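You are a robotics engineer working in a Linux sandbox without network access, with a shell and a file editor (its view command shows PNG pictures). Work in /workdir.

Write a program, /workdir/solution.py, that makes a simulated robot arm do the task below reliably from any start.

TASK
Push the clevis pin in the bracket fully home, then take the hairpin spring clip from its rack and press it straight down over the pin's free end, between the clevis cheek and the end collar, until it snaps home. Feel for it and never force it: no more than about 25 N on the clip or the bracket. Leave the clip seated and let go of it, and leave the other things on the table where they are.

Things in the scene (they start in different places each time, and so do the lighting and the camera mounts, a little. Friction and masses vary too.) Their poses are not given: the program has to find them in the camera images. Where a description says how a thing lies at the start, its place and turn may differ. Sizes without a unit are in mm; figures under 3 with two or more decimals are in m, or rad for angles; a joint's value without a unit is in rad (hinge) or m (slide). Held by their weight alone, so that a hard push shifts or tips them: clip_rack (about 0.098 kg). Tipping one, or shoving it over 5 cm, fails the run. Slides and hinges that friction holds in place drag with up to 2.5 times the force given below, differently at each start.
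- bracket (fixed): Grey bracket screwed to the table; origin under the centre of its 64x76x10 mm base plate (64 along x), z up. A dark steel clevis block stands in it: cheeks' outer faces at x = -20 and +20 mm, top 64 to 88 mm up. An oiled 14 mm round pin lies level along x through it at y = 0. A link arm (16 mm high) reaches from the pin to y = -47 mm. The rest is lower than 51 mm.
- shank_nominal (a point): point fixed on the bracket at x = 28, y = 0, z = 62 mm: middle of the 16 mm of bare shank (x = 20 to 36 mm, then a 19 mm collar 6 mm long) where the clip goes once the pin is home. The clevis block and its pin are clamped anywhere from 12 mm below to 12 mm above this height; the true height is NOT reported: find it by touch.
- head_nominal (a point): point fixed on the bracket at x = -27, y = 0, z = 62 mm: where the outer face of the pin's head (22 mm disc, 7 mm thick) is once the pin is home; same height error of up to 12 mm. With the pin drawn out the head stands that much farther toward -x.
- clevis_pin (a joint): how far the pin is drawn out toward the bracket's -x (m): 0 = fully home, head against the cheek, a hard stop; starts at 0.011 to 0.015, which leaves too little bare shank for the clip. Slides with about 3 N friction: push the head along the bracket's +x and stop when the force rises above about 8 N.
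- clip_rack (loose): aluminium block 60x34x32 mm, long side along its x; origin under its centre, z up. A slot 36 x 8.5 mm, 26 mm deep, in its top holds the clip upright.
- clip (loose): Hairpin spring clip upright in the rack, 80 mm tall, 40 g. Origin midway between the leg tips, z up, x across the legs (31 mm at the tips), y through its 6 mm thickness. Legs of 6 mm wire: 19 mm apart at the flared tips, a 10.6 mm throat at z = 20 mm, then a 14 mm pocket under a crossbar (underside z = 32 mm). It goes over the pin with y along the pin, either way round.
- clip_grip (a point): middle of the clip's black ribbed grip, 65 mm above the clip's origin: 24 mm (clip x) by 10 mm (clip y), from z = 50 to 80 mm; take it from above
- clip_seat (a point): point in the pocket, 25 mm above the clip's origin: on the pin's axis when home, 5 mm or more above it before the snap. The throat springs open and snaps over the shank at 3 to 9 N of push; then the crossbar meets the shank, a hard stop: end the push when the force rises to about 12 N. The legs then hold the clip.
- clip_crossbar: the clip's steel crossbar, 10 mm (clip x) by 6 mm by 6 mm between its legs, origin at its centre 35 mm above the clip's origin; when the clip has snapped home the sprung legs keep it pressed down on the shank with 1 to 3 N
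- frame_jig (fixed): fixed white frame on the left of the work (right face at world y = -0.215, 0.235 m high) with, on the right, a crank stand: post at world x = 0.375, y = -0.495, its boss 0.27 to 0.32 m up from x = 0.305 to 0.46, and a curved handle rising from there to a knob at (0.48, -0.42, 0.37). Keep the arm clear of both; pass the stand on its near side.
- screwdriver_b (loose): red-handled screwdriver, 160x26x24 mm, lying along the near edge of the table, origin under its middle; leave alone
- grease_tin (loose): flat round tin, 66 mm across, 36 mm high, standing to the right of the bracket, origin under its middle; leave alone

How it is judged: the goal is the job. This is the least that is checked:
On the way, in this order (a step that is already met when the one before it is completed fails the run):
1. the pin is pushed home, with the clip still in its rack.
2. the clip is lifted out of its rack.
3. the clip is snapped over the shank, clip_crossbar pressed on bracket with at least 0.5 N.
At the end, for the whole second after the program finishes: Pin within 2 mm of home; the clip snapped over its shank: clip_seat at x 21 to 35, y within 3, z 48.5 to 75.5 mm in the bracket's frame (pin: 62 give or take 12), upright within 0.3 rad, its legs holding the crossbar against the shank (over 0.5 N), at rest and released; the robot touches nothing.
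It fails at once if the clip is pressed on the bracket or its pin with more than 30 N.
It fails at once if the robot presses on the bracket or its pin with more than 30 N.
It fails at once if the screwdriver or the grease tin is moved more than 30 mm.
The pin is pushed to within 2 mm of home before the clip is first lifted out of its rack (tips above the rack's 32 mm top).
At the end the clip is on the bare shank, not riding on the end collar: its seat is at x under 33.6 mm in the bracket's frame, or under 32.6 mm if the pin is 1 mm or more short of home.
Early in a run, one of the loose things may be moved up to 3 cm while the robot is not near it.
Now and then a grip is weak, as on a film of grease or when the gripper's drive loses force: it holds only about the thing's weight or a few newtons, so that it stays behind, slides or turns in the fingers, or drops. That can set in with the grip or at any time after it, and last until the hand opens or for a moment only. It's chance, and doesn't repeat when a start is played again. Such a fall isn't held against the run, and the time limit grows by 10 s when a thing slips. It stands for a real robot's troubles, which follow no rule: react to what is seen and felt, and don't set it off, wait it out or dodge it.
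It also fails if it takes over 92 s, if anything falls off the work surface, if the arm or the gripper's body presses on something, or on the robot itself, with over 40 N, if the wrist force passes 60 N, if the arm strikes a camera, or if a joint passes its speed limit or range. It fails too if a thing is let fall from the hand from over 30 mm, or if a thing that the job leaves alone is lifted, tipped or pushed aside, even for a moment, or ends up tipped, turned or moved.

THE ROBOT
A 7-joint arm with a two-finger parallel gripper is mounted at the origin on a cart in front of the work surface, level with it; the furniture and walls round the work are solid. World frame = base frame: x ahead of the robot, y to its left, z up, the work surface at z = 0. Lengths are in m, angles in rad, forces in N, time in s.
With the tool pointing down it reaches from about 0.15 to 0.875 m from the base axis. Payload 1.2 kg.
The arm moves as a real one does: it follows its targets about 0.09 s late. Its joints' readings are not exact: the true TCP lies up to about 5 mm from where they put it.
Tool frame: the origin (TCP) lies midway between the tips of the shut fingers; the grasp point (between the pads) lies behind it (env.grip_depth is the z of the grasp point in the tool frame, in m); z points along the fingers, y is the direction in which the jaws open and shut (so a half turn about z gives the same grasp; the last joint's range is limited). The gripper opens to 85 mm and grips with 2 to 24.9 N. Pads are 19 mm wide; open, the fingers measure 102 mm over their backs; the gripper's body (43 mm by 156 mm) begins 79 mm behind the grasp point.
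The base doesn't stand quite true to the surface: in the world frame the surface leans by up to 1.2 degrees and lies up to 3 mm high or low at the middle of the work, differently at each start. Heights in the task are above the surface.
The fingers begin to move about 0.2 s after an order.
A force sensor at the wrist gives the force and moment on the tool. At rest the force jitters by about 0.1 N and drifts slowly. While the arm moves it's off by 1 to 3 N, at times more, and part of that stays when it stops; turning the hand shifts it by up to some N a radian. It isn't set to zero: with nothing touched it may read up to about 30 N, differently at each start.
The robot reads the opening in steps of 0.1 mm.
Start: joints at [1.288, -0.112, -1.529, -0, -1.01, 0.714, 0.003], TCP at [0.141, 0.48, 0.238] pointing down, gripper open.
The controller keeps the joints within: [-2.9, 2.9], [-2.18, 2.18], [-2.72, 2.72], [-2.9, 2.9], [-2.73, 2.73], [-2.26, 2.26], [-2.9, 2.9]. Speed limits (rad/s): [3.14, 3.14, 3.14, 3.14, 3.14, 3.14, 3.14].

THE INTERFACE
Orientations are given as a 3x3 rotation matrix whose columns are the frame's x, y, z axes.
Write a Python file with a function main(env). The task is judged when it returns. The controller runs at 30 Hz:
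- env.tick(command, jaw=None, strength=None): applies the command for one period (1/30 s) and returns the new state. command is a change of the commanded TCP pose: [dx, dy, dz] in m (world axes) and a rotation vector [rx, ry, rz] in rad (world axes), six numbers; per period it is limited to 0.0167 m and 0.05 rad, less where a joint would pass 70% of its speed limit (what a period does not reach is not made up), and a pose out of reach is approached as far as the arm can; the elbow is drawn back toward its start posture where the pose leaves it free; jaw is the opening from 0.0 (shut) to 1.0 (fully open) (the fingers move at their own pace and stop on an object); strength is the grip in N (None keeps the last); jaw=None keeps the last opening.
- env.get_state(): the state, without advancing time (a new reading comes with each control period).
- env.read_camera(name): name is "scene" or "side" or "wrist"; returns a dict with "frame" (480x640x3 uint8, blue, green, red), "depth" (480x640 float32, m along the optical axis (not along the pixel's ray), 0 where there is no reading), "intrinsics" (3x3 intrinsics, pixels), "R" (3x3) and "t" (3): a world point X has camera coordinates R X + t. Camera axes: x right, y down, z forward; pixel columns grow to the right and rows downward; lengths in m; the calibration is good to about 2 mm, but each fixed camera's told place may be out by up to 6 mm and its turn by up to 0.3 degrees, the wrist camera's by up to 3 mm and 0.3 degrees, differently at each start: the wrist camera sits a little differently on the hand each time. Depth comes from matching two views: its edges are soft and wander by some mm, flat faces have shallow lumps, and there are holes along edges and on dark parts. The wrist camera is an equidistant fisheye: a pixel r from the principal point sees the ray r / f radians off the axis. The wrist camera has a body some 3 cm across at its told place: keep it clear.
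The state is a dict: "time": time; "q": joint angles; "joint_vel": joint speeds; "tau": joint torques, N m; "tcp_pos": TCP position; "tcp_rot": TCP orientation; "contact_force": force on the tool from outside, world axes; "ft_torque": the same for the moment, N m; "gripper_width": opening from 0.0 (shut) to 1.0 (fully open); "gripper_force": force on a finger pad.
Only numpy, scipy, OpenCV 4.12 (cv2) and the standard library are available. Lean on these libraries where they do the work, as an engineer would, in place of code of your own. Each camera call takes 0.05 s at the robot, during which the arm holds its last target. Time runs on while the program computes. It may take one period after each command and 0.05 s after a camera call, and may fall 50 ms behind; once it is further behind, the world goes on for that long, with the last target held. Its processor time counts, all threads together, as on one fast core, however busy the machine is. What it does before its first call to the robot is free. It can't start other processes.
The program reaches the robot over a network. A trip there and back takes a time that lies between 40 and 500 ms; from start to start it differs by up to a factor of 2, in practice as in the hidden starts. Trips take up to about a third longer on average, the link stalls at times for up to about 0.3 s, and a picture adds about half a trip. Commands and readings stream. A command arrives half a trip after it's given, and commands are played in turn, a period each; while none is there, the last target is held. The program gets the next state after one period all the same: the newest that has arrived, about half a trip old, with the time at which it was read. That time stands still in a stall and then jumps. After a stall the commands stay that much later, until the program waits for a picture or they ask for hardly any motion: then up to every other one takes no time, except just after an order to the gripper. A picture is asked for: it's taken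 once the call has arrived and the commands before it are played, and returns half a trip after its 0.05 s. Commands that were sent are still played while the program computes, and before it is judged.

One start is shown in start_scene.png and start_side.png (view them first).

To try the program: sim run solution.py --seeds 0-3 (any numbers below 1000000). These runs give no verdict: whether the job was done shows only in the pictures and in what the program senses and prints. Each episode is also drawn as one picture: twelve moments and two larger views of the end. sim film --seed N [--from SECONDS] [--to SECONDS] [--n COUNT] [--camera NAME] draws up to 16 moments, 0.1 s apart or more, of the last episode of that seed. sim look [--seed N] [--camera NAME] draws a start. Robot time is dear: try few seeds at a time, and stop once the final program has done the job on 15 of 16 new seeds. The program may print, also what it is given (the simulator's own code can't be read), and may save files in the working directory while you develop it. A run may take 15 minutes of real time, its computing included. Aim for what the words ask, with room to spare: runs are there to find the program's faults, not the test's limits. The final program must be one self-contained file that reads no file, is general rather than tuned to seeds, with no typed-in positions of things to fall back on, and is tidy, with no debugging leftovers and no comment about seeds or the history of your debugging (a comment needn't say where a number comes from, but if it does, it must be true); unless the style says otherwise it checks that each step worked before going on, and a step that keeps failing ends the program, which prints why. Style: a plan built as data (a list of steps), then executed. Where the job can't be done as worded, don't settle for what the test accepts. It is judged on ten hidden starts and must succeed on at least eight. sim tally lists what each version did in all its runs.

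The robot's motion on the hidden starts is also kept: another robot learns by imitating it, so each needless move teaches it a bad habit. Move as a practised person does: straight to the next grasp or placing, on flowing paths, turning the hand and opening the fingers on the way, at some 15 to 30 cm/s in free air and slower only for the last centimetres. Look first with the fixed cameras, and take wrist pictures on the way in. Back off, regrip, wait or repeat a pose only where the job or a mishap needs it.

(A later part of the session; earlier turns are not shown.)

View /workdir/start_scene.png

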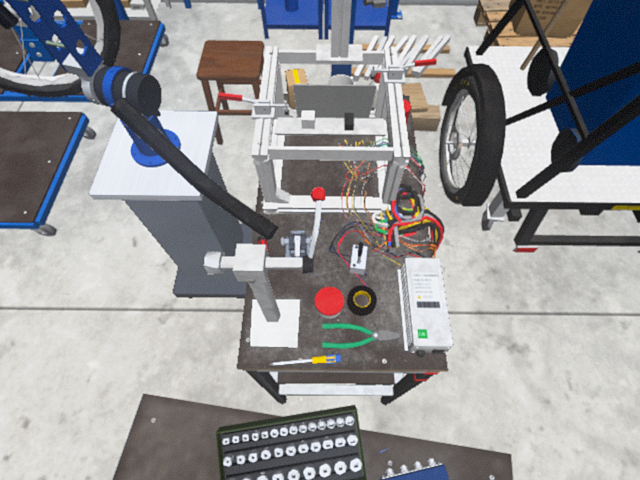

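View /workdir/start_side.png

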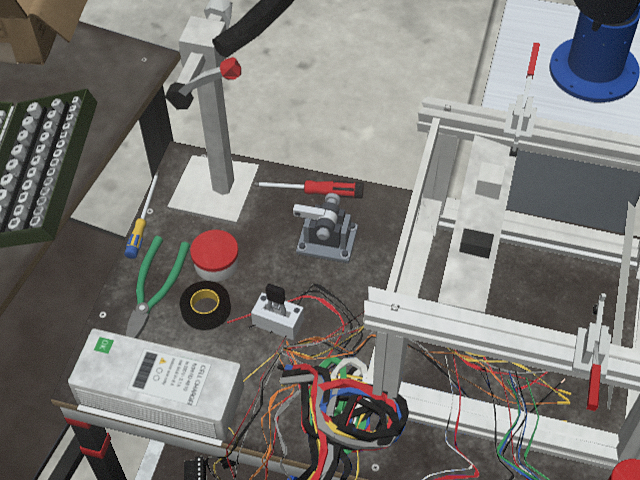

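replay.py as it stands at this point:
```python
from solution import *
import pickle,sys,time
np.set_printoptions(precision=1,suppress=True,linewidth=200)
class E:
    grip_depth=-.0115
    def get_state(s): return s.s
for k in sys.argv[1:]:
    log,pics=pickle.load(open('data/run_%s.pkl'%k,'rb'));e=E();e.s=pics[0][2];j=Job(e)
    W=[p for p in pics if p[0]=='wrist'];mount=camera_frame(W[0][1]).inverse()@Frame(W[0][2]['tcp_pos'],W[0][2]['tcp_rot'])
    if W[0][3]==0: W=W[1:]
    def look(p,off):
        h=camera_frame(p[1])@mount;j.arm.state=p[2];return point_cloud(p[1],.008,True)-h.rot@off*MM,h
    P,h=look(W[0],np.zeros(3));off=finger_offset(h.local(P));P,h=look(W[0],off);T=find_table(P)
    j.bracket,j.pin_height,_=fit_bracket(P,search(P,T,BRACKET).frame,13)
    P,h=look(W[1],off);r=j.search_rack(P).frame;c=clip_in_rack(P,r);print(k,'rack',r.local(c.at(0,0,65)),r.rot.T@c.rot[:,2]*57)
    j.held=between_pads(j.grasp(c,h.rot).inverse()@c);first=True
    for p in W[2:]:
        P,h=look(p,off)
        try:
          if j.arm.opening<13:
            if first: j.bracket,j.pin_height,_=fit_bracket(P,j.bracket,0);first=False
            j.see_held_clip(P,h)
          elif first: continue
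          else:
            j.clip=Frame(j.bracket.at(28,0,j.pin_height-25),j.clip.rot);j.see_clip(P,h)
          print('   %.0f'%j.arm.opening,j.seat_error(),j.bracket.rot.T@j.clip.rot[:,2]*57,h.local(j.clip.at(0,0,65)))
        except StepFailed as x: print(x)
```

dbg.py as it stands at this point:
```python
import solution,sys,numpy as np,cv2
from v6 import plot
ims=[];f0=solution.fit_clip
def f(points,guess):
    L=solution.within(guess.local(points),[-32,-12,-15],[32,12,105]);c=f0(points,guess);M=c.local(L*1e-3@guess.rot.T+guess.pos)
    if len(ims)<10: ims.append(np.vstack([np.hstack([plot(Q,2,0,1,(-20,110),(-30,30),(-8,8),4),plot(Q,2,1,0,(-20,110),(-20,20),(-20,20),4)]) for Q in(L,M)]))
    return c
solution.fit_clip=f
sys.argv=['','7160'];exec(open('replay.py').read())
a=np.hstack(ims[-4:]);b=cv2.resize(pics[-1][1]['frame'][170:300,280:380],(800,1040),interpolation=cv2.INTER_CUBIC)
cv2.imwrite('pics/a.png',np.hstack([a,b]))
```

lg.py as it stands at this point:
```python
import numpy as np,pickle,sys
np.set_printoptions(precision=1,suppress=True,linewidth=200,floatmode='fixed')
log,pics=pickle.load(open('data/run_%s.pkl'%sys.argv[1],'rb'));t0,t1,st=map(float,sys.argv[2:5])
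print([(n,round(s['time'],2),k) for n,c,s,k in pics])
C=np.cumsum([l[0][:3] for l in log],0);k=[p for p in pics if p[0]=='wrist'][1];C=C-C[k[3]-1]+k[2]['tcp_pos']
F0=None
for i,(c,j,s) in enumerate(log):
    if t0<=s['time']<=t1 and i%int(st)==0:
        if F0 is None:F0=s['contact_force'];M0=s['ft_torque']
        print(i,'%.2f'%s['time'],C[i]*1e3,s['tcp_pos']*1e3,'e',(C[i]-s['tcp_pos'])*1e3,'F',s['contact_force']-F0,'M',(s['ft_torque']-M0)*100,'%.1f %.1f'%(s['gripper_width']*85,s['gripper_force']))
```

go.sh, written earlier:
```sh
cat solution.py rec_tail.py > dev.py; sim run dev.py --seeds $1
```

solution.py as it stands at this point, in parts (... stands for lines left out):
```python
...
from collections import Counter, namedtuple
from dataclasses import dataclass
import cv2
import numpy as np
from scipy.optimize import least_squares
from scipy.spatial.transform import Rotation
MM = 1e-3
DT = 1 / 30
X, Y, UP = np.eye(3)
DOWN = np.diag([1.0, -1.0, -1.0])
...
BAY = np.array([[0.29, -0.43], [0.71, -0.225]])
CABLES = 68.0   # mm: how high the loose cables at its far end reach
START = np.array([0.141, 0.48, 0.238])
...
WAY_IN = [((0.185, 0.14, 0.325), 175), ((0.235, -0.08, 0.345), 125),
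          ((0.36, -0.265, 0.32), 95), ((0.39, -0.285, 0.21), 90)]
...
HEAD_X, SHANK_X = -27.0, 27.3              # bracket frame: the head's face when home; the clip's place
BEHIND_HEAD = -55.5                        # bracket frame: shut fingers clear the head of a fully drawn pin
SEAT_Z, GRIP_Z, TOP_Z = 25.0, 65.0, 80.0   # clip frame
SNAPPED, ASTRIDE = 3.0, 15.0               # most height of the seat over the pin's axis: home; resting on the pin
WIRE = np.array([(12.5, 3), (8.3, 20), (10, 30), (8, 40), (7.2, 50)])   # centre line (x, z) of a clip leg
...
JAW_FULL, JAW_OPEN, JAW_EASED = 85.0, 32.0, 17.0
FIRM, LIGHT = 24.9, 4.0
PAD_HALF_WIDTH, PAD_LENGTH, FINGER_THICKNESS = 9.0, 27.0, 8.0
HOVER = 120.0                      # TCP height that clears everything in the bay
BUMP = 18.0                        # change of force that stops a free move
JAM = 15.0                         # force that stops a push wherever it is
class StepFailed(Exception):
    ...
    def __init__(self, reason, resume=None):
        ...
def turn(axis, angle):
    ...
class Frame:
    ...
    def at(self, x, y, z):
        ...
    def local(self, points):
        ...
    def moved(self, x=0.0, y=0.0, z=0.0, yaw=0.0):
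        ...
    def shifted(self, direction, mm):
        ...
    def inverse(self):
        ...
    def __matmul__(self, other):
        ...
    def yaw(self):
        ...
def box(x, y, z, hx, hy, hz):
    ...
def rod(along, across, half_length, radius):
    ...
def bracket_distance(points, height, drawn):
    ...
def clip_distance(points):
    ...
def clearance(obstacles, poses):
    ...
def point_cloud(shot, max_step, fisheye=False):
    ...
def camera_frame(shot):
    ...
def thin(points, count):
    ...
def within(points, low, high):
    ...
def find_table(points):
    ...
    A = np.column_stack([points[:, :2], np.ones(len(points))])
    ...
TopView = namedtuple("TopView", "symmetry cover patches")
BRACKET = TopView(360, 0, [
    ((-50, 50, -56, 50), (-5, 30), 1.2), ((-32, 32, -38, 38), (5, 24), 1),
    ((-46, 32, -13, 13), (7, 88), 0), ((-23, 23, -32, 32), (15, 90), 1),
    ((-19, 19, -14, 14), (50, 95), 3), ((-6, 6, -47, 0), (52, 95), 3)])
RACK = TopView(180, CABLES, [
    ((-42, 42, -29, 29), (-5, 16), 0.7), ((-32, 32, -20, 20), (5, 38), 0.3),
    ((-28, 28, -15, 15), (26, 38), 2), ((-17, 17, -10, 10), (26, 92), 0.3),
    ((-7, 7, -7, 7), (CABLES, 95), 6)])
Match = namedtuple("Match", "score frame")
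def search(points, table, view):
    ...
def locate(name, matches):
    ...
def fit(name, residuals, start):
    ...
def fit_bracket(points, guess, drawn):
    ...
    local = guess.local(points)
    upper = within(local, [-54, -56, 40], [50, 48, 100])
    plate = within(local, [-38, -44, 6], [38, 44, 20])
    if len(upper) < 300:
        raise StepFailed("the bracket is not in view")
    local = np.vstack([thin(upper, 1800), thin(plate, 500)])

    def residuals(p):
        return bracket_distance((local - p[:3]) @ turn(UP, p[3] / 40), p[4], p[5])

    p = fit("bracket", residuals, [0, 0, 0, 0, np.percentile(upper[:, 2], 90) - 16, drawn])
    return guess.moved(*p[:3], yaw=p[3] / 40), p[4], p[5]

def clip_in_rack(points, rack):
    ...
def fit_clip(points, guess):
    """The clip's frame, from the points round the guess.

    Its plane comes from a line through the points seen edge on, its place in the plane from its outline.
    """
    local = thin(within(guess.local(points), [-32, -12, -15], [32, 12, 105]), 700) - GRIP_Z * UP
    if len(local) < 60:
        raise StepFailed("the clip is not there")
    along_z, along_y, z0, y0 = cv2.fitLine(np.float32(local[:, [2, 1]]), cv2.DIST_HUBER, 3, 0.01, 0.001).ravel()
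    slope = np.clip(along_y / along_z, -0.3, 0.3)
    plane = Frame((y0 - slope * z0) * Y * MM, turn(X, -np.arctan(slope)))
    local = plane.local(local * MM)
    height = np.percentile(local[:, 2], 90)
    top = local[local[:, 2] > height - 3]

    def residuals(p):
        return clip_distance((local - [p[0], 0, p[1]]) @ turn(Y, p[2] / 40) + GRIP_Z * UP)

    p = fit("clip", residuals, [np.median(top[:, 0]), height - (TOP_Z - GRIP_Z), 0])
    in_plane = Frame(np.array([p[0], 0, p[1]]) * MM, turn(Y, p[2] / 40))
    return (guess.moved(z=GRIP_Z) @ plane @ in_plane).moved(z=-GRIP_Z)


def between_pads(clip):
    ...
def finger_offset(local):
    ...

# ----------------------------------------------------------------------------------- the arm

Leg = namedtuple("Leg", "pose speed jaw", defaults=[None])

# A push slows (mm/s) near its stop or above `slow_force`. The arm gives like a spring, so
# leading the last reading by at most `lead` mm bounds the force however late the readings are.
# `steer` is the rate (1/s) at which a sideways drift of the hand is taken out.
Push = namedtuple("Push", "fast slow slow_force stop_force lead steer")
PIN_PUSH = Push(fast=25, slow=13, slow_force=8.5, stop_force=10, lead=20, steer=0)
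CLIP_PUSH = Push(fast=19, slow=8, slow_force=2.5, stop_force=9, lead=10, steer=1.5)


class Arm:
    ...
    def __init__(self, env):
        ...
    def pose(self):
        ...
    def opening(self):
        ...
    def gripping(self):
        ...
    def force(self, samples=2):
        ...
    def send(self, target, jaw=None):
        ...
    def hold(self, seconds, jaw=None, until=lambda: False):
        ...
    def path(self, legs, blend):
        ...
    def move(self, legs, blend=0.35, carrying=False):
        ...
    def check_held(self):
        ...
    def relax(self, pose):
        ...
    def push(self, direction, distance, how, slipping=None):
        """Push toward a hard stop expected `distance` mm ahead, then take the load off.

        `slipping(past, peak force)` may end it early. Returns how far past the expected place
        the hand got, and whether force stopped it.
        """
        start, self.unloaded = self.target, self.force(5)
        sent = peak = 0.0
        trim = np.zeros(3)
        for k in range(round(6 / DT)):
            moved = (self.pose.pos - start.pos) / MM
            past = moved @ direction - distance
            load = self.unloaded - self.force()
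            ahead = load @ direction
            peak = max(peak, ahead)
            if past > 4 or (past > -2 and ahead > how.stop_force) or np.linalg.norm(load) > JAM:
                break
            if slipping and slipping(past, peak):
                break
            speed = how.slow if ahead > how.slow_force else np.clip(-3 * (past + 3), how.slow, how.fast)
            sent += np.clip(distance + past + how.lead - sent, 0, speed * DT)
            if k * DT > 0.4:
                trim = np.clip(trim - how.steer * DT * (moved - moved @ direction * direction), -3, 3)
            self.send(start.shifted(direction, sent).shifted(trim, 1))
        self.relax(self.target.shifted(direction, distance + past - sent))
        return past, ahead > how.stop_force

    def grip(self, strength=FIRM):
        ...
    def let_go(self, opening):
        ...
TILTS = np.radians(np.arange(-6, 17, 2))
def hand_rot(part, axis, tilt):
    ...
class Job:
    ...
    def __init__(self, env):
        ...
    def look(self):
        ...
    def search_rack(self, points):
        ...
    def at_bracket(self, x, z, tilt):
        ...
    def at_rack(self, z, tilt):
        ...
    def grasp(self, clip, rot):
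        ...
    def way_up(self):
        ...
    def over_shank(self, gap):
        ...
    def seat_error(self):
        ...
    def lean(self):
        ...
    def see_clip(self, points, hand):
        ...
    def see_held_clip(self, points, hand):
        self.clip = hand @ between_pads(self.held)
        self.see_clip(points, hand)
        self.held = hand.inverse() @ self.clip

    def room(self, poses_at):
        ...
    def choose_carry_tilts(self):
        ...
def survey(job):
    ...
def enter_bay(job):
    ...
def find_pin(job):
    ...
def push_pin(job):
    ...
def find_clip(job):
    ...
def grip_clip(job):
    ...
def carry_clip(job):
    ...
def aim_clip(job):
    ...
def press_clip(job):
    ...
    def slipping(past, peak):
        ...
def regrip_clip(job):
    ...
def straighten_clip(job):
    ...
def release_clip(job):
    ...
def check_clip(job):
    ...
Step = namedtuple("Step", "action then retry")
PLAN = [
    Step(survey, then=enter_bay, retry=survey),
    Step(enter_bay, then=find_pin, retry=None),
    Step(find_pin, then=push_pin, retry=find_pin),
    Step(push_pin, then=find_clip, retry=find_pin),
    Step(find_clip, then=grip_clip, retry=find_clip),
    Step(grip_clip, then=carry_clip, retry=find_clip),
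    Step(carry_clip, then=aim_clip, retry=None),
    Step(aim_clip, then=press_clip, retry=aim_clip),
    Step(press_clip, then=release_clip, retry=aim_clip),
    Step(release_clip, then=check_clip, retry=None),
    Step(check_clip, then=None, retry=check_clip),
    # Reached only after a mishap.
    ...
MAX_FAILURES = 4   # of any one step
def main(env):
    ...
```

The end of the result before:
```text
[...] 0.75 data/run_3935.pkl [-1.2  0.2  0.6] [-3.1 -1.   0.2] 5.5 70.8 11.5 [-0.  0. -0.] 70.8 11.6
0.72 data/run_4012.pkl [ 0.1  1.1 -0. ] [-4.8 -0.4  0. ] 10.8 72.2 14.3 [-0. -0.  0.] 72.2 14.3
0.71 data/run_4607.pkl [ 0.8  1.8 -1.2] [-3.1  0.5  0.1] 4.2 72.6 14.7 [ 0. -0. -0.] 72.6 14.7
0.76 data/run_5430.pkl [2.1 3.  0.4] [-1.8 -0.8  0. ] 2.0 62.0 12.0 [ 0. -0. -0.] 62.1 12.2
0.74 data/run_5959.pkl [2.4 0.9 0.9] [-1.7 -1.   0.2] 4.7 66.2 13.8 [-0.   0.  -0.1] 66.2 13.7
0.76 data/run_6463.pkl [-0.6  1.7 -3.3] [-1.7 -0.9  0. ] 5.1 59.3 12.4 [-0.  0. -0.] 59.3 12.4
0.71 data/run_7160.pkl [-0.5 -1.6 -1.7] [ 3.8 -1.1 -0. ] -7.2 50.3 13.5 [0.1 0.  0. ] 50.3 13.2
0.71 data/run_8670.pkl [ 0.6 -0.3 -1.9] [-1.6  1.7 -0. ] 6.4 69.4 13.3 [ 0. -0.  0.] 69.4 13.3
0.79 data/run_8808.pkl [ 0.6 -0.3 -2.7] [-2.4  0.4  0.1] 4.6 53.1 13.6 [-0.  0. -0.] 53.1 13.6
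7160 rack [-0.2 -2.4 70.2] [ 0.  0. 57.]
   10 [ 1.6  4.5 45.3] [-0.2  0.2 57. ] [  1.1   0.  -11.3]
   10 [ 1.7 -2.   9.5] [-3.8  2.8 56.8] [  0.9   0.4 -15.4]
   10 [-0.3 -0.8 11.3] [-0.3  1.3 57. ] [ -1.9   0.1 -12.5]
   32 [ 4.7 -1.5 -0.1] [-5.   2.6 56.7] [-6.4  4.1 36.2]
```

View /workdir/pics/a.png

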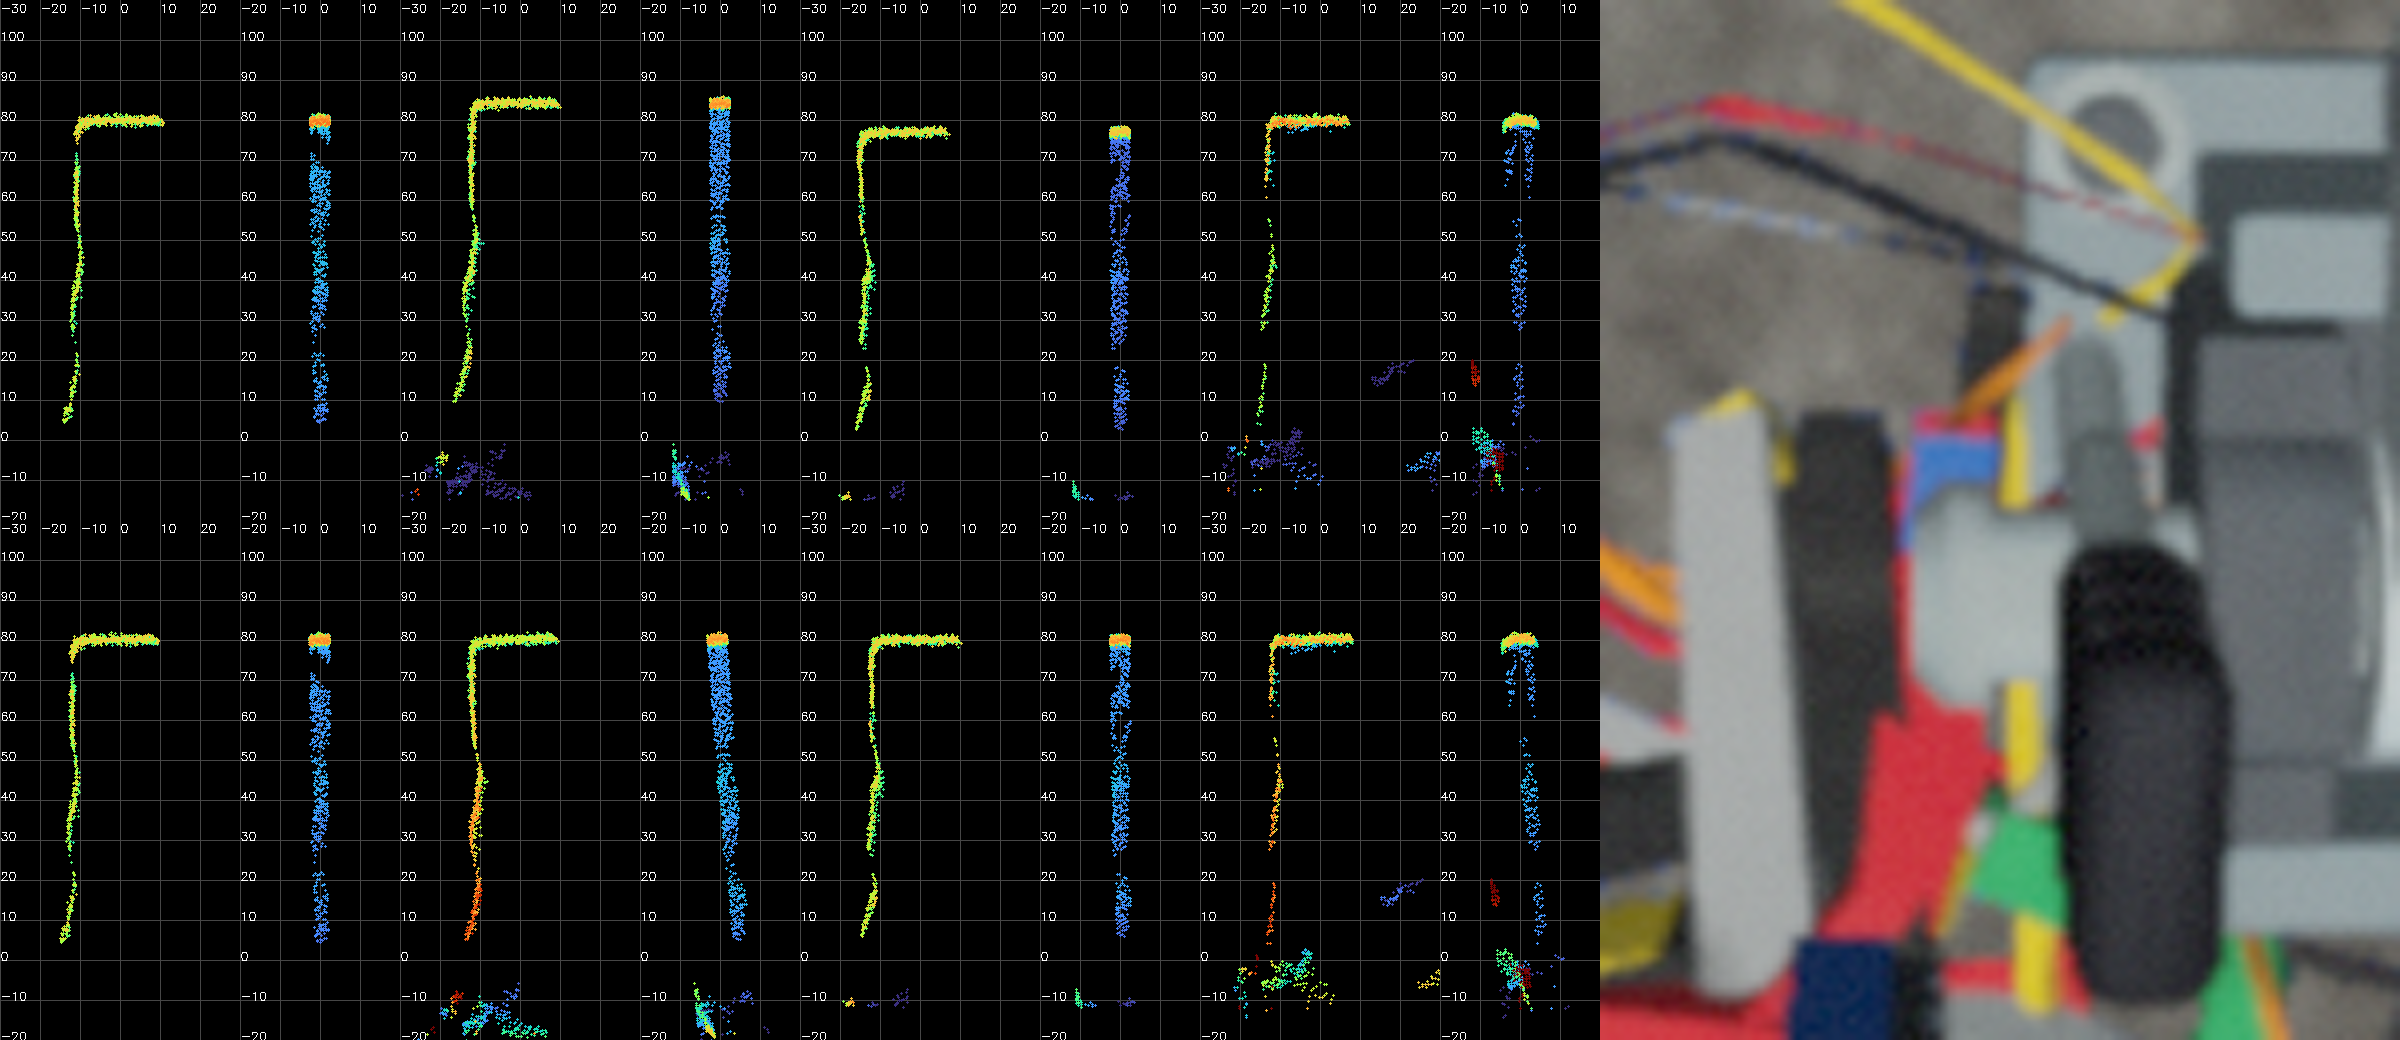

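```bash
cd /workdir; python3 - <<'E'
s=open('solution.py').read()
i=s.index("    local = thin(within(guess.local(points), [-32");j=s.index("    def residuals(p):",i)
s=s[:i]+'''    local = within(guess.local(points), [-32, -12, -15], [32, 12, 105]) - GRIP_Z * UP
    if len(local) < 60:
        raise StepFailed("the clip is not there")
    x, y, z = np.median(local[local[:, 2] > np.percentile(local[:, 2], 90) - 3], axis=0)   # the grip's top
    local = thin(within(local, [-32, y - 6, z - TOP_Z + 6], [32, y + 6, z + 6]), 700)
    along_z, along_y, z0, y0 = cv2.fitLine(np.float32(local[:, [2, 1]]), cv2.DIST_HUBER, 3, 0.01, 0.001).ravel()
    slope = np.clip(along_y / along_z, -0.3, 0.3)
    plane = Frame((y0 - slope * z0) * Y * MM, turn(X, -np.arctan(slope)))
    local = plane.local(local * MM)

'''+s[j:]
s=s.replace("[np.median(top[:, 0]), height - (TOP_Z - GRIP_Z), 0]","[x, z - (TOP_Z - GRIP_Z), 0]")
open('solution.py','w').write(s)
E
python3 replay.py 7160 5959 12916 266 5430 8808 19203 7777 3935; sim run solution.py --seeds 300-307 | tee out1.txt | grep -v printed
```

```text
7160 rack [-0.2 -2.4 70.2] [ 0.  0. 57.]
   10 [ 1.6  4.5 45.3] [-0.2  0.3 57. ] [  1.1   0.  -11.3]
   10 [-1.4 -1.   9.4] [ 0.   1.5 57. ] [  1.    0.  -15.5]
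   10 [-0.6 -0.8 11.3] [ 0.   1.3 57. ] [ -1.9   0.1 -12.5]
   32 [ 0.9 -0.9 -0.2] [-0.8  1.9 57. ] [-6.2  3.2 36.2]
5959 rack [-1.  -1.3 70.8] [-0.  0. 57.]
   10 [ 3.3  0.5 46.9] [-0.4  0.4 57. ] [  0.9   0.1 -11.4]
   32 [ 3.  -1.1 -0.2] [-0.2  4.3 56.8] [14.6  2.4 35.9]
12916 rack [-2.  -1.3 70.4] [ 0. -0. 57.]
   10 [ 2.2 -0.3 46.6] [-0.2  0.4 57. ] [  0.9  -0.  -11.4]
   10 [-0.1 -0.7 -0.2] [ 1.  15.5 54.8] [14.5 -0.5  1.8]
   32 [-0.5 -0.8 -0.1] [ 0.9 15.9 54.7] [ 5.  -2.  50.4]
   32 [-2.1 -0.7 -0.1] [ 0.7  2.  57. ] [ 8.3 -1.1 36.8]
266 rack [ 1.4 -0.1 70.7] [ 0. -0. 57.]
   10 [ 2.8  0.9 45.9] [-0.   0.4 57. ] [  1.6   0.1 -11.7]
   10 [-1.1 -0.3 12. ] [ 0.1  3.5 56.9] [  2.7   0.2 -18.3]
   10 [-0.3 -0.3 12.2] [ 0.7  3.3 56.9] [  3.5  -0.  -13.2]
   32 [ 1.  -0.7 -0. ] [ 0.3  3.4 56.9] [-3.  -0.5 35.1]
5430 rack [ 2.2 -0.7 70.5] [-0. -0. 57.]
   10 [ 1.8 -2.3 48.6] [-0.1 -0.6 57. ] [  0.2  -0.1 -11.1]
   10 [-0.6 -0.4 10.3] [-0.   2.7 56.9] [  1.7  -0.1 -16.1]
   10 [-0.8  0.  12.1] [ 0.5  4.2 56.8] [  3.7  -0.  -13.3]
   32 [ 1.9 -0.9  0. ] [-1.5  5.6 56.7] [ 6.4 -0.2 35.2]
8808 rack [-3.1 -1.3 70.6] [ 0.  0. 57.]
   10 [ 2.2  4.6 45.9] [-0.6 -0.4 57. ] [ -0.7   0.3 -11. ]
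   10 [ 2.3 -1.   0.2] [-0.8  2.  57. ] [ -0.4   0.2 -19.8]
   32 [-1.5 -0.4  0. ] [ 0.1  2.8 56.9] [ 0.2 -2.8 32.9]
19203 rack [ 1.4 -0.8 70.3] [-0.  0. 57.]
   10 [ 3.4  2.8 39.8] [-0.8  0.4 57. ] [ 0.2  0.1 -5.2]
   32 [ 1.9 -0.2 -0.2] [-1.   0.8 57. ] [ 7.1  2.3 42.4]
7777 rack [-3.5 -2.6 70.5] [-0.  0. 57.]
   10 [ 2.5  1.4 45.4] [-0.6  0.2 57. ] [ -0.3   0.3 -10.8]
   32 [ 3.5 -1.2 -0.3] [-0.3  3.  56.9] [ 9.6  1.5 36.3]
3935 rack [-3.3 -0.3 70.8] [ 0.  0. 57.]
   10 [ 3.7  1.7 46.1] [-0.6  0.4 57. ] [  1.4   0.1 -11.8]
   10 [-2.  -0.9  8.1] [ 0.1  2.6 56.9] [  0.6   0.1 -15.4]
   10 [ 0.2 -0.  12.3] [-0.2  2.  57. ] [  2.2   0.1 -13.7]
   32 [ 2.4 -0.5  0.1] [-0.3 -0.8 57. ] [ 1.6  2.8 35.2]
seed 300: ran (20.27 s, 0.38 s of it while the program computed)
  peaks (forces smoothed over 0.04 s; joint_speed as a share of its limit): {'wrist_N': 13.03, 'joint_speed': 0.42}
    The pin is home and the clip is seated: its seat is seen at x = 28.9 mm, 0.5 mm off the pin's axis, leaning 0.03 rad.
seed 301: ran (20.92 s, 0.38 s of it while the program computed)
  peaks (forces smoothed over 0.04 s; joint_speed as a share of its limit): {'wrist_N': 13.5, 'joint_speed': 0.42}
    The pin is home and the clip is seated: its seat is seen at x = 28.0 mm, 0.5 mm off the pin's axis, leaning 0.02 rad.
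seed 302: ran (20.49 s, 0.37 s of it while the program computed)
  peaks (forces smoothed over 0.04 s; joint_speed as a share of its limit): {'wrist_N': 12.95, 'joint_speed': 0.42}
    The pin is home and the clip is seated: its seat is seen at x = 29.3 mm, 0.5 mm off the pin's axis, leaning 0.06 rad.
seed 303: ran (20.87 s, 0.42 s of it while the program computed)
  peaks (forces smoothed over 0.04 s; joint_speed as a share of its limit): {'wrist_N': 12.97, 'joint_speed': 0.42}
    The pin is home and the clip is seated: its seat is seen at x = 28.2 mm, 0.6 mm off the pin's axis, leaning 0.01 rad.
seed 304: ran (21.46 s, 0.28 s of it while the program computed)
  peaks (forces smoothed over 0.04 s; joint_speed as a share of its limit): {'wrist_N': 15.28, 'joint_speed': 0.42}
    The pin is home and the clip is seated: its seat is seen at x = 26.4 mm, 1.1 mm off the pin's axis, leaning 0.02 rad.
seed 305: ran (21.65 s, 0.34 s of it while the program computed)
  peaks (forces smoothed over 0.04 s; joint_speed as a share of its limit): {'wrist_N': 14.34, 'joint_speed': 0.42}
    The pin is home and the clip is seated: its seat is seen at x = 27.6 mm, 0.6 mm off the pin's axis, leaning 0.01 rad.
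seed 306: ran (22.2 s, 0.3 s of it while the program computed)
  peaks (forces smoothed over 0.04 s; joint_speed as a share of its limit): {'wrist_N': 13.95, 'joint_speed': 0.42}
    check_clip failed at 19.4 s: the clip is not on the bare shank
    check_clip failed at 19.9 s: the clip is not on the bare shank
    check_clip failed at 20.4 s: what is seen does not fit the clip
    check_clip failed at 20.8 s: what is seen does not fit the clip
    Giving up: what is seen does not fit the clip.
seed 307: ran (22.32 s, 0.42 s of it while the program computed)
  peaks (forces smoothed over 0.04 s; joint_speed as a share of its limit): {'wrist_N': 13.26, 'joint_speed': 0.42}
    The pin is home and the clip is seated: its seat is seen at x = 29.0 mm, 0.5 mm off the pin's axis, leaning 0.02 rad.
seed 300 drawn, picture: /workdir/pics/film_91_300.png
seed 301 drawn, picture: /workdir/pics/film_91_301.png
seed 302 drawn, picture: /workdir/pics/film_91_302.png
seed 303 drawn, picture: /workdir/pics/film_91_303.png
seed 304 drawn, picture: /workdir/pics/film_91_304.png
seed 305 drawn, picture: /workdir/pics/film_91_305.png
seed 306 drawn, picture: /workdir/pics/film_91_306.png
seed 307 drawn, picture: /workdir/pics/film_91_307.png
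8 run
```

```bash
cd /workdir; sim film --seed 306 --camera wrist --from 16.5 --to 22 --n 12; sh go.sh 306 | tee out.txt; k=$(grep ' id ' out.txt | awk '{print $2}'); sed -i "s/'7160'/'$k'/" dbg.py; python3 dbg.py; python3 lg.py $k 14.5 20 4
```

View /workdir/pics/film_91_306.png

View /workdir/pics/a.png

```text
picture: /workdir/pics/part_5_306.png
seed 306: ran (21.01 s, 0.38 s of it while the program computed)
  peaks (forces smoothed over 0.04 s; joint_speed as a share of its limit): {'wrist_N': 14.18, 'joint_speed': 0.42}
  printed:
    id 11110
    The pin is home and the clip is seated: its seat is seen at x = 28.2 mm, 1.1 mm off the pin's axis, leaning 0.06 rad.
seed 306 drawn, picture: /workdir/pics/film_92_306.png
1 run
11110 rack [-1.9 -3.1 70.3] [ 0. -0. 57.]
   10 [ 3.   0.8 45.2] [-0.6  0.2 57. ] [  0.9   0.2 -11.5]
   32 [ 1.  -1.1 -0.3] [-1.3  3.3 56.9] [14.1  0.7 35.3]
[('side', 0.23, 0), ('scene', 0.55, 0), ('wrist', 0.9, 0), ('wrist', 6.14, 142), ('wrist', 11.23, 281), ('wrist', 14.83, 376), ('wrist', 19.62, 505)]
376 14.96 [ 401.1 -379.4  144.4] [ 401.6 -379.0  145.3] e [-0.4 -0.4 -0.9] F [0.0 0.0 0.0] M [0.0 0.0 0.0] 9.9 24.8
380 15.10 [ 400.7 -379.5  141.3] [ 401.4 -379.0  145.1] e [-0.7 -0.4 -3.8] F [0.2 0.2 0.1] M [ 0.5 -1.0  0.8] 9.9 24.8
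384 15.23 [ 399.7 -379.6  132.9] [ 401.0 -379.5  144.8] e [ -1.4  -0.1 -11.9] F [-0.0  0.2  0.2] M [ 1.4 -0.7  0.3] 9.9 24.8
388 15.34 [ 398.9 -379.8  127.1] [ 400.7 -380.0  142.7] e [ -1.8   0.3 -15.6] F [0.5 0.1 0.6] M [ 0.9 -0.9  0.3] 9.9 24.8
392 15.50 [ 398.9 -379.8  126.5] [ 398.9 -380.2  133.1] e [-0.0  0.4 -6.6] F [-0.1  0.7  0.2] M [1.4 0.1 0.4] 9.9 24.8
396 15.62 [ 398.8 -379.7  124.0] [ 397.6 -380.1  126.9] e [ 1.2  0.4 -2.9] F [-0.1  0.7  0.2] M [ 2.2  1.0 -0.5] 9.9 24.8
400 15.69 [ 398.8 -379.7  121.5] [ 397.7 -380.3  126.1] e [ 1.2  0.6 -4.6] F [0.1 0.6 0.0] M [ 1.3  0.2 -0.1] 9.9 24.8
404 15.89 [ 398.8 -379.6  118.9] [ 398.0 -380.6  124.6] e [ 0.8  1.0 -5.7] F [-0.3  0.3 -0.3] M [ 1.0 -1.1 -0.0] 9.9 24.8
408 16.03 [ 398.8 -379.5  116.4] [ 398.1 -380.7  123.6] e [ 0.7  1.2 -7.2] F [0.1 0.3 0.4] M [ 0.1 -0.9  0.7] 9.9 24.8
412 16.17 [ 398.8 -379.3  113.9] [ 397.9 -380.5  121.1] e [ 0.9  1.2 -7.3] F [0.1 0.3 0.4] M [ 1.5 -0.1  0.2] 9.9 24.8
416 16.30 [ 398.8 -379.2  111.3] [ 397.8 -380.5  118.5] e [ 1.0  1.3 -7.2] F [-0.2  0.3  0.4] M [ 1.0 -0.1 -0.2] 9.9 24.8
420 16.43 [ 398.8 -379.1  108.8] [ 397.7 -380.4  116.0] e [ 1.1  1.4 -7.2] F [-0.3  0.2 -0.0] M [0.6 0.1 0.4] 9.9 24.8
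424 16.57 [ 398.9 -378.9  106.3] [ 397.8 -380.6  113.6] e [ 1.1  1.6 -7.3] F [ 0.1 -0.0  0.3] M [-4.5 -0.1 -0.2] 9.9 24.8
428 16.70 [ 398.9 -378.7  103.7] [ 397.9 -380.6  111.5] e [ 1.0  1.9 -7.7] F [-0.5  0.7  1.6] M [-2.5  1.5  0.1] 9.9 24.8
432 16.83 [ 398.8 -378.5  101.2] [ 398.5 -380.6  109.7] e [ 0.4  2.0 -8.5] F [-0.6  0.7  4.0] M [-2.3  3.7 -1.0] 9.9 24.8
436 16.96 [ 398.7 -378.4  100.2] [ 399.1 -380.5  108.0] e [-0.5  2.2 -7.9] F [-0.2  1.2  5.5] M [-0.3  3.4 -0.6] 9.9 24.8
440 17.10 [ 398.4 -378.2   99.1] [ 398.9 -380.2  103.9] e [-0.5  2.0 -4.8] F [ 0.2 -0.6  0.4] M [-18.5  -6.5  -0.0] 9.9 24.8
444 17.23 [ 398.3 -378.1   98.0] [ 397.5 -380.4  100.5] e [ 0.8  2.3 -2.5] F [-0.0 -0.2  2.9] M [-17.9  -6.0   1.2] 9.9 24.8
448 17.37 [ 398.4 -377.9   97.0] [ 397.6 -380.3  100.4] e [ 0.8  2.4 -3.5] F [-0.3 -0.1  4.5] M [-27.4   0.4  -0.2] 9.9 24.8
452 17.50 [ 398.4 -377.8   95.9] [ 397.6 -380.4  100.3] e [ 0.8  2.6 -4.4] F [-0.8  0.7  7.7] M [-29.6  11.3  -3.8] 9.9 24.8
456 17.63 [ 398.5 -377.6   94.8] [ 397.8 -380.4  100.2] e [ 0.7  2.8 -5.4] F [-1.2  0.9  9.8] M [-28.6  21.6  -5.3] 9.9 24.8
460 17.75 [ 398.5 -377.7  100.3] [ 397.9 -380.4  100.2] e [0.6 2.7 0.2] F [-1.6  1.3 11.5] M [-26.1  31.8  -7.3] 9.9 24.8
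464 17.89 [ 398.5 -377.7  100.9] [ 398.1 -380.5  100.1] e [0.4 2.8 0.8] F [-2.3  2.0 13.2] M [-24.0  39.0  -9.2] 9.9 24.9
468 18.02 [ 398.5 -377.7  100.9] [ 398.4 -380.6  100.1] e [0.1 2.8 0.9] F [-2.5  2.0 14.0] M [-21.3  43.6 -10.3] 9.9 24.9
472 18.06 [ 398.5 -377.7  100.9] [ 398.6 -380.5  100.1] e [-0.1  2.8  0.8] F [-2.5  2.0 13.3] M [-25.9  41.1  -9.5] 9.9 24.8
476 18.30 [ 398.5 -377.7  100.9] [ 399.3 -380.2  100.3] e [-0.8  2.4  0.6] F [-0.4  0.2  8.0] M [-36.9   2.8  -1.4] 9.9 24.8
480 18.43 [ 398.5 -377.7  100.9] [ 396.1 -376.1   98.1] e [ 2.4 -1.6  2.9] F [0.0 1.3 0.0] M [ 2.6 -2.4  0.5] 20.0 0.0
484 18.56 [ 398.5 -377.7  102.1] [ 396.3 -376.4   98.4] e [ 2.2 -1.3  3.7] F [-0.4  0.8  0.6] M [ 0.4  1.5 -0.8] 31.0 0.0
488 18.69 [ 398.6 -377.9  113.0] [ 396.7 -376.8   98.5] e [ 1.9 -1.2 14.5] F [ 0.3 -0.3  0.9] M [-4.3 -4.4  1.6] 31.9 0.0
492 18.82 [ 398.7 -378.3  131.2] [ 396.8 -376.9   98.5] e [ 1.9 -1.4 32.7] F [0.5 0.3 0.7] M [-3.0 -3.7  1.2] 32.0 0.0
496 18.92 [ 398.8 -378.5  145.6] [ 396.3 -376.8   98.9] e [ 2.6 -1.7 46.7] F [-0.2  0.0  0.0] M [-1.0 -0.5  0.1] 32.0 0.0
500 19.10 [ 398.9 -378.6  148.9] [ 397.0 -378.0  117.0] e [ 1.9 -0.5 31.9] F [ 0.6 -0.3 -0.1] M [-1.4 -0.6 -0.1] 32.0 0.0
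504 19.23 [ 398.9 -378.6  148.9] [ 398.4 -379.3  133.7] e [ 0.5  0.7 15.2] F [1.0 0.1 0.3] M [-1.9 -2.9  0.9] 32.0 0.0
```

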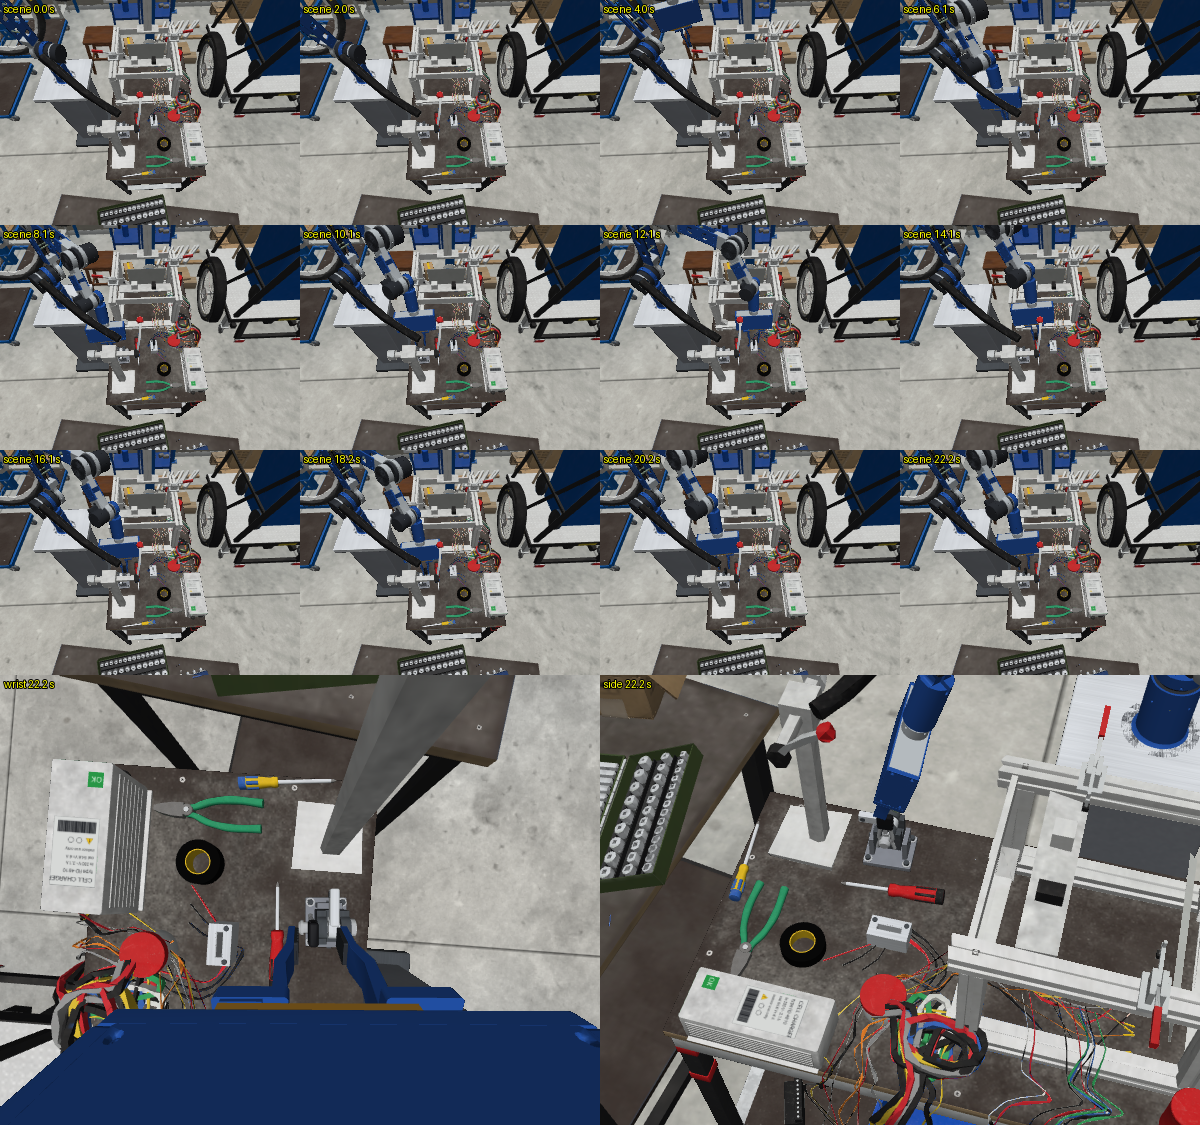

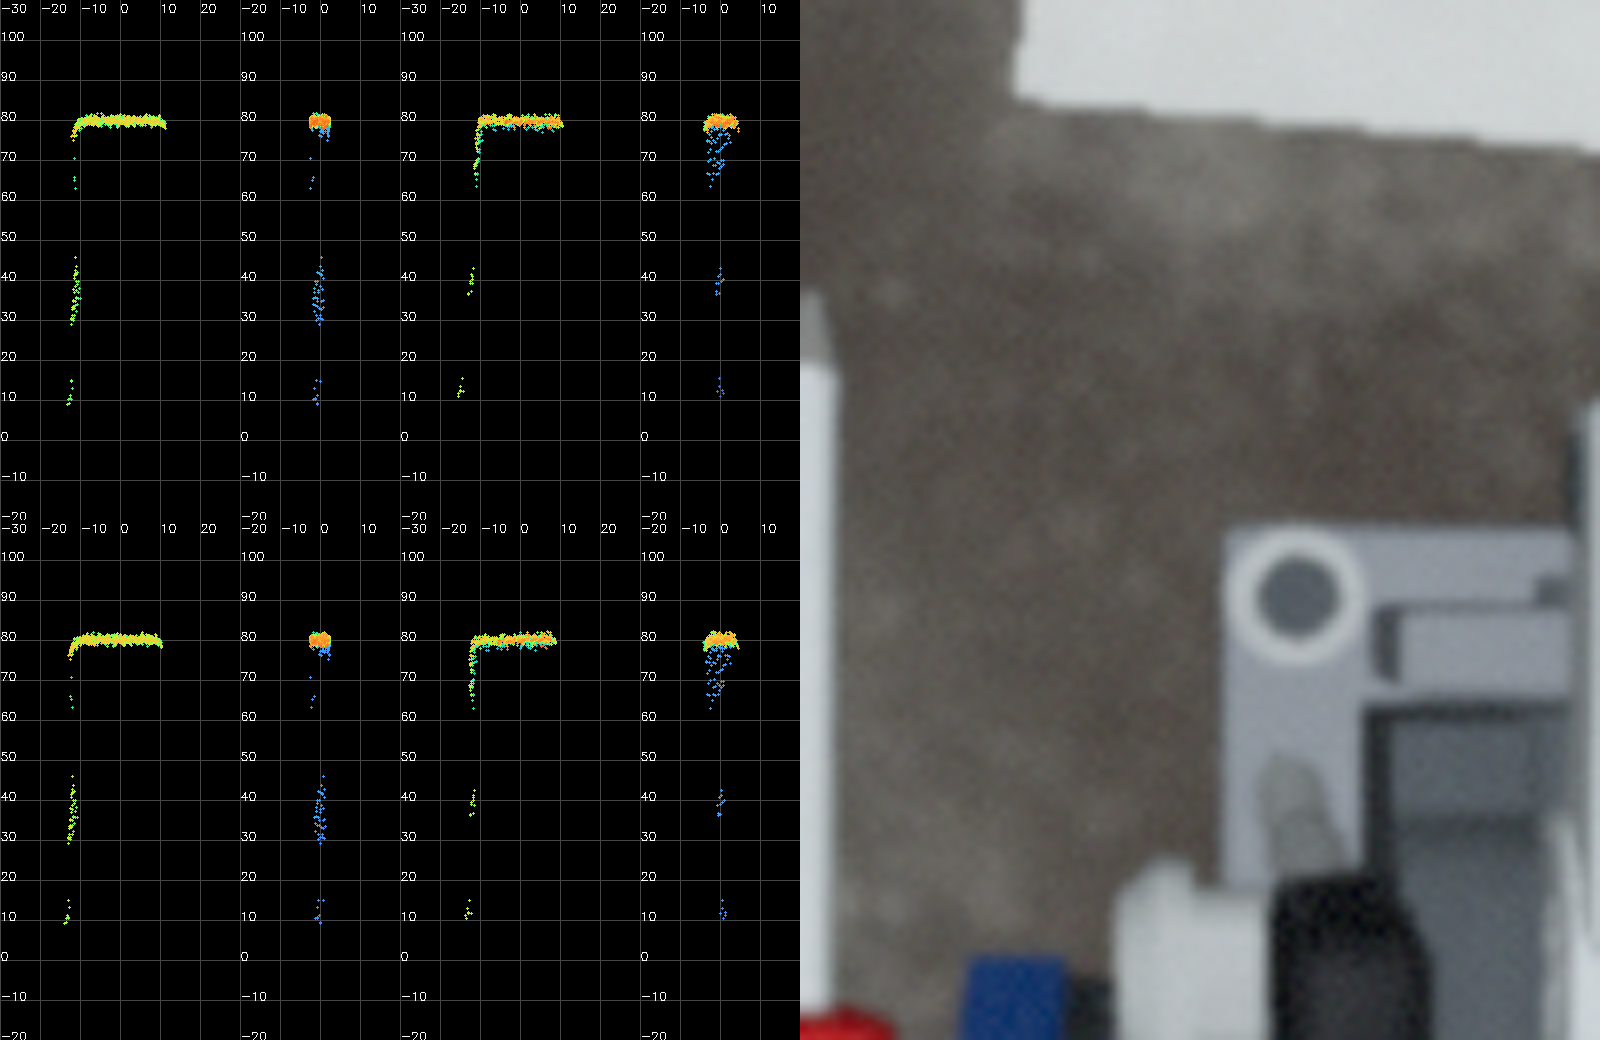

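```bash
cd /workdir; python3 - <<'E'
s=open('solution.py').read()
def rep(a,b):
    global s
    assert s.count(a)==1,(a,s.count(a)); s=s.replace(a,b)
i=s.index("    along_z, along_y, z0, y0");j=s.index("    plane = Frame((y0")
s=s[:i]+'''    _, y0, z0 = local.mean(axis=0)
    rise = local[:, 2] - z0
    slope = rise @ (local[:, 1] - y0) / (rise @ rise + 2e4)   # damped: at times little but the top shows
'''+s[j:]
rep("self.held = hand.inverse() @ self.clip","self.held = between_pads(hand.inverse() @ self.clip)")
rep("if k * DT > 0.4:","if k * DT > 0.4 and peak < how.slow_force:")
rep("is taken out.","is taken out before contact.")
open('solution.py','w').write(s)
E
python3 replay.py 11110 7160 5959 12916 266 5430 19203 4012 | grep -v rack
cat > t7.py <<'E'
# robustness of the clip fit when the leg points are missing
import solution,numpy as np,sys
f0=solution.fit_clip
def f(points,guess):
    a=f0(points,guess);L=a.local(points);b=f0(points[L[:,2]>66],guess);print('      top only:',a.local(b.at(0,0,25))-[0,0,25]);return a
solution.fit_clip=f;sys.argv=['','11110','5959','12916'];exec(open('replay.py').read())
E
python3 t7.py | grep only; md5sum solution.py; sim run solution.py --seeds 400-407 | tee out1.txt | grep -v printed
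```

```text
   10 [ 3.   0.8 45.2] [-0.6  0.2 57. ] [  0.9   0.2 -11.5]
   32 [ 0.9 -1.  -0.3] [-1.3  3.3 56.9] [14.1  0.6 35.3]
   10 [ 1.5  4.5 45.3] [-0.1  0.3 57. ] [  1.1   0.  -11.3]
   10 [-1.4 -1.   9.4] [ 0.   1.5 57. ] [  1.    0.  -15.5]
   10 [-0.6 -0.8 11.3] [ 0.   1.3 57. ] [ -1.9   0.1 -12.5]
   32 [ 0.9 -0.9 -0.2] [-0.7  1.9 57. ] [-6.2  3.2 36.2]
   10 [ 3.3  0.5 46.9] [-0.4  0.4 57. ] [  0.9   0.1 -11.4]
   32 [ 3.  -1.1 -0.2] [-0.3  4.3 56.8] [14.6  2.4 35.9]
   10 [ 2.2 -0.3 46.6] [-0.1  0.4 57. ] [  0.9   0.  -11.4]
   10 [-0.1 -0.7 -0.2] [ 1.  15.5 54.8] [14.5 -0.5  1.8]
   32 [-0.5 -0.8 -0.1] [ 0.9 15.9 54.7] [ 5.  -2.1 50.4]
   32 [-2.1 -0.7 -0.1] [ 0.8  2.  57. ] [ 8.3 -1.1 36.8]
   10 [ 2.8  0.9 45.9] [-0.1  0.4 57. ] [  1.6   0.1 -11.7]
   10 [-1.1 -0.3 12. ] [ 0.1  3.5 56.9] [  2.7   0.1 -18.3]
   10 [-0.3 -0.3 12.2] [ 0.6  3.3 56.9] [  3.5  -0.  -13.2]
   32 [ 1.  -0.7 -0. ] [ 0.1  3.4 56.9] [-3.  -0.6 35.1]
   10 [ 1.8 -2.3 48.6] [-0.1 -0.6 57. ] [  0.2  -0.1 -11.1]
   10 [-0.7 -0.4 10.3] [ 0.1  2.7 56.9] [  1.7  -0.1 -16.1]
   10 [-0.8  0.  12.1] [ 0.5  4.2 56.8] [  3.7  -0.  -13.3]
   32 [ 1.7 -0.8  0. ] [-1.3  5.5 56.7] [ 6.4 -0.2 35.2]
   10 [ 3.3  2.8 39.8] [-0.7  0.4 57. ] [ 0.2  0.1 -5.2]
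   32 [ 1.8 -0.2 -0.2] [-1.1  0.8 57. ] [ 7.1  2.1 42.4]
      top only: [0.  0.5 0. ]
      top only: [ 0.9 -0.5  0. ]
      top only: [-0.1 -0.1 -0. ]
      top only: [ 1.1 -0.9  0.1]
      top only: [0.5 0.  0. ]
      top only: [ 0.3 -1.   0. ]
      top only: [-0.2 -1.1  0. ]
      top only: [0.7 0.3 0. ]
7962f0f7a1757f03e66afbce4f17bd1d  solution.py
seed 400: ran (20.01 s, 0.26 s of it while the program computed)
  peaks (forces smoothed over 0.04 s; joint_speed as a share of its limit): {'wrist_N': 12.85, 'joint_speed': 0.42}
    The pin is home and the clip is seated: its seat is seen at x = 26.8 mm, 1.0 mm off the pin's axis, leaning 0.04 rad.
seed 401: ran (21.52 s, 0.35 s of it while the program computed)
  peaks (forces smoothed over 0.04 s; joint_speed as a share of its limit): {'wrist_N': 12.82, 'joint_speed': 0.42}
    The pin is home and the clip is seated: its seat is seen at x = 30.4 mm, 0.5 mm off the pin's axis, leaning 0.02 rad.
seed 402: ran (10.32 s, 0.53 s of it while the program computed)
  peaks (forces smoothed over 0.04 s; joint_speed as a share of its limit): {'wrist_N': 1.05, 'joint_speed': 0.42}
    find_pin failed at 6.8 s: what is seen does not fit the bracket
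    find_pin failed at 7.4 s: what is seen does not fit the bracket
    find_pin failed at 8.1 s: what is seen does not fit the bracket
    find_pin failed at 8.8 s: what is seen does not fit the bracket
    Giving up: what is seen does not fit the bracket.
seed 403: ran (22.36 s, 0.33 s of it while the program computed)
  peaks (forces smoothed over 0.04 s; joint_speed as a share of its limit): {'wrist_N': 14.12, 'joint_speed': 0.42}
    The pin is home and the clip is seated: its seat is seen at x = 28.0 mm, 0.1 mm off the pin's axis, leaning 0.01 rad.
seed 404: ran (21.62 s, 0.25 s of it while the program computed)
  peaks (forces smoothed over 0.04 s; joint_speed as a share of its limit): {'wrist_N': 13.08, 'joint_speed': 0.42}
    The pin is home and the clip is seated: its seat is seen at x = 26.5 mm, 0.8 mm off the pin's axis, leaning 0.02 rad.
seed 405: ran (19.67 s, 0.28 s of it while the program computed)
  peaks (forces smoothed over 0.04 s; joint_speed as a share of its limit): {'wrist_N': 13.33, 'joint_speed': 0.42}
    The pin is home and the clip is seated: its seat is seen at x = 26.6 mm, 0.8 mm off the pin's axis, leaning 0.09 rad.
seed 406: ran (21.44 s, 0.29 s of it while the program computed)
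  peaks (forces smoothed over 0.04 s; joint_speed as a share of its limit): {'wrist_N': 14.85, 'joint_speed': 0.42}
    The pin is home and the clip is seated: its seat is seen at x = 28.0 mm, 0.9 mm off the pin's axis, leaning 0.02 rad.
seed 407: ran (21.47 s, 0.3 s of it while the program computed)
  peaks (forces smoothed over 0.04 s; joint_speed as a share of its limit): {'wrist_N': 14.55, 'joint_speed': 0.44}
    The pin is home and the clip is seated: its seat is seen at x = 27.8 mm, 0.3 mm off the pin's axis, leaning 0.00 rad.
seed 400 drawn, picture: /workdir/pics/film_100_400.png
seed 401 drawn, picture: /workdir/pics/film_100_401.png
seed 402 drawn, picture: /workdir/pics/film_100_402.png
seed 403 drawn, picture: /workdir/pics/film_100_403.png
seed 404 drawn, picture: /workdir/pics/film_100_404.png
seed 405 drawn, picture: /workdir/pics/film_100_405.png
seed 406 drawn, picture: /workdir/pics/film_100_406.png
seed 407 drawn, picture: /workdir/pics/film_100_407.png
8 run
Traceback (most recent call last):
  File "/workdir/replay.py", line 15, in <module>
    P,h=look(W[1],off);r=j.search_rack(P).frame;c=clip_in_rack(P,r);print(k,'rack',r.local(c.at(0,0,65)),r.rot.T@c.rot[:,2]*57)
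                                                  ~~~~~~~~~~~~^^^^^
  File "/workdir/solution.py", line 270, in clip_in_rack
    raise StepFailed("the clip is not in its rack")
solution.StepFailed: the clip is not in its rack
```

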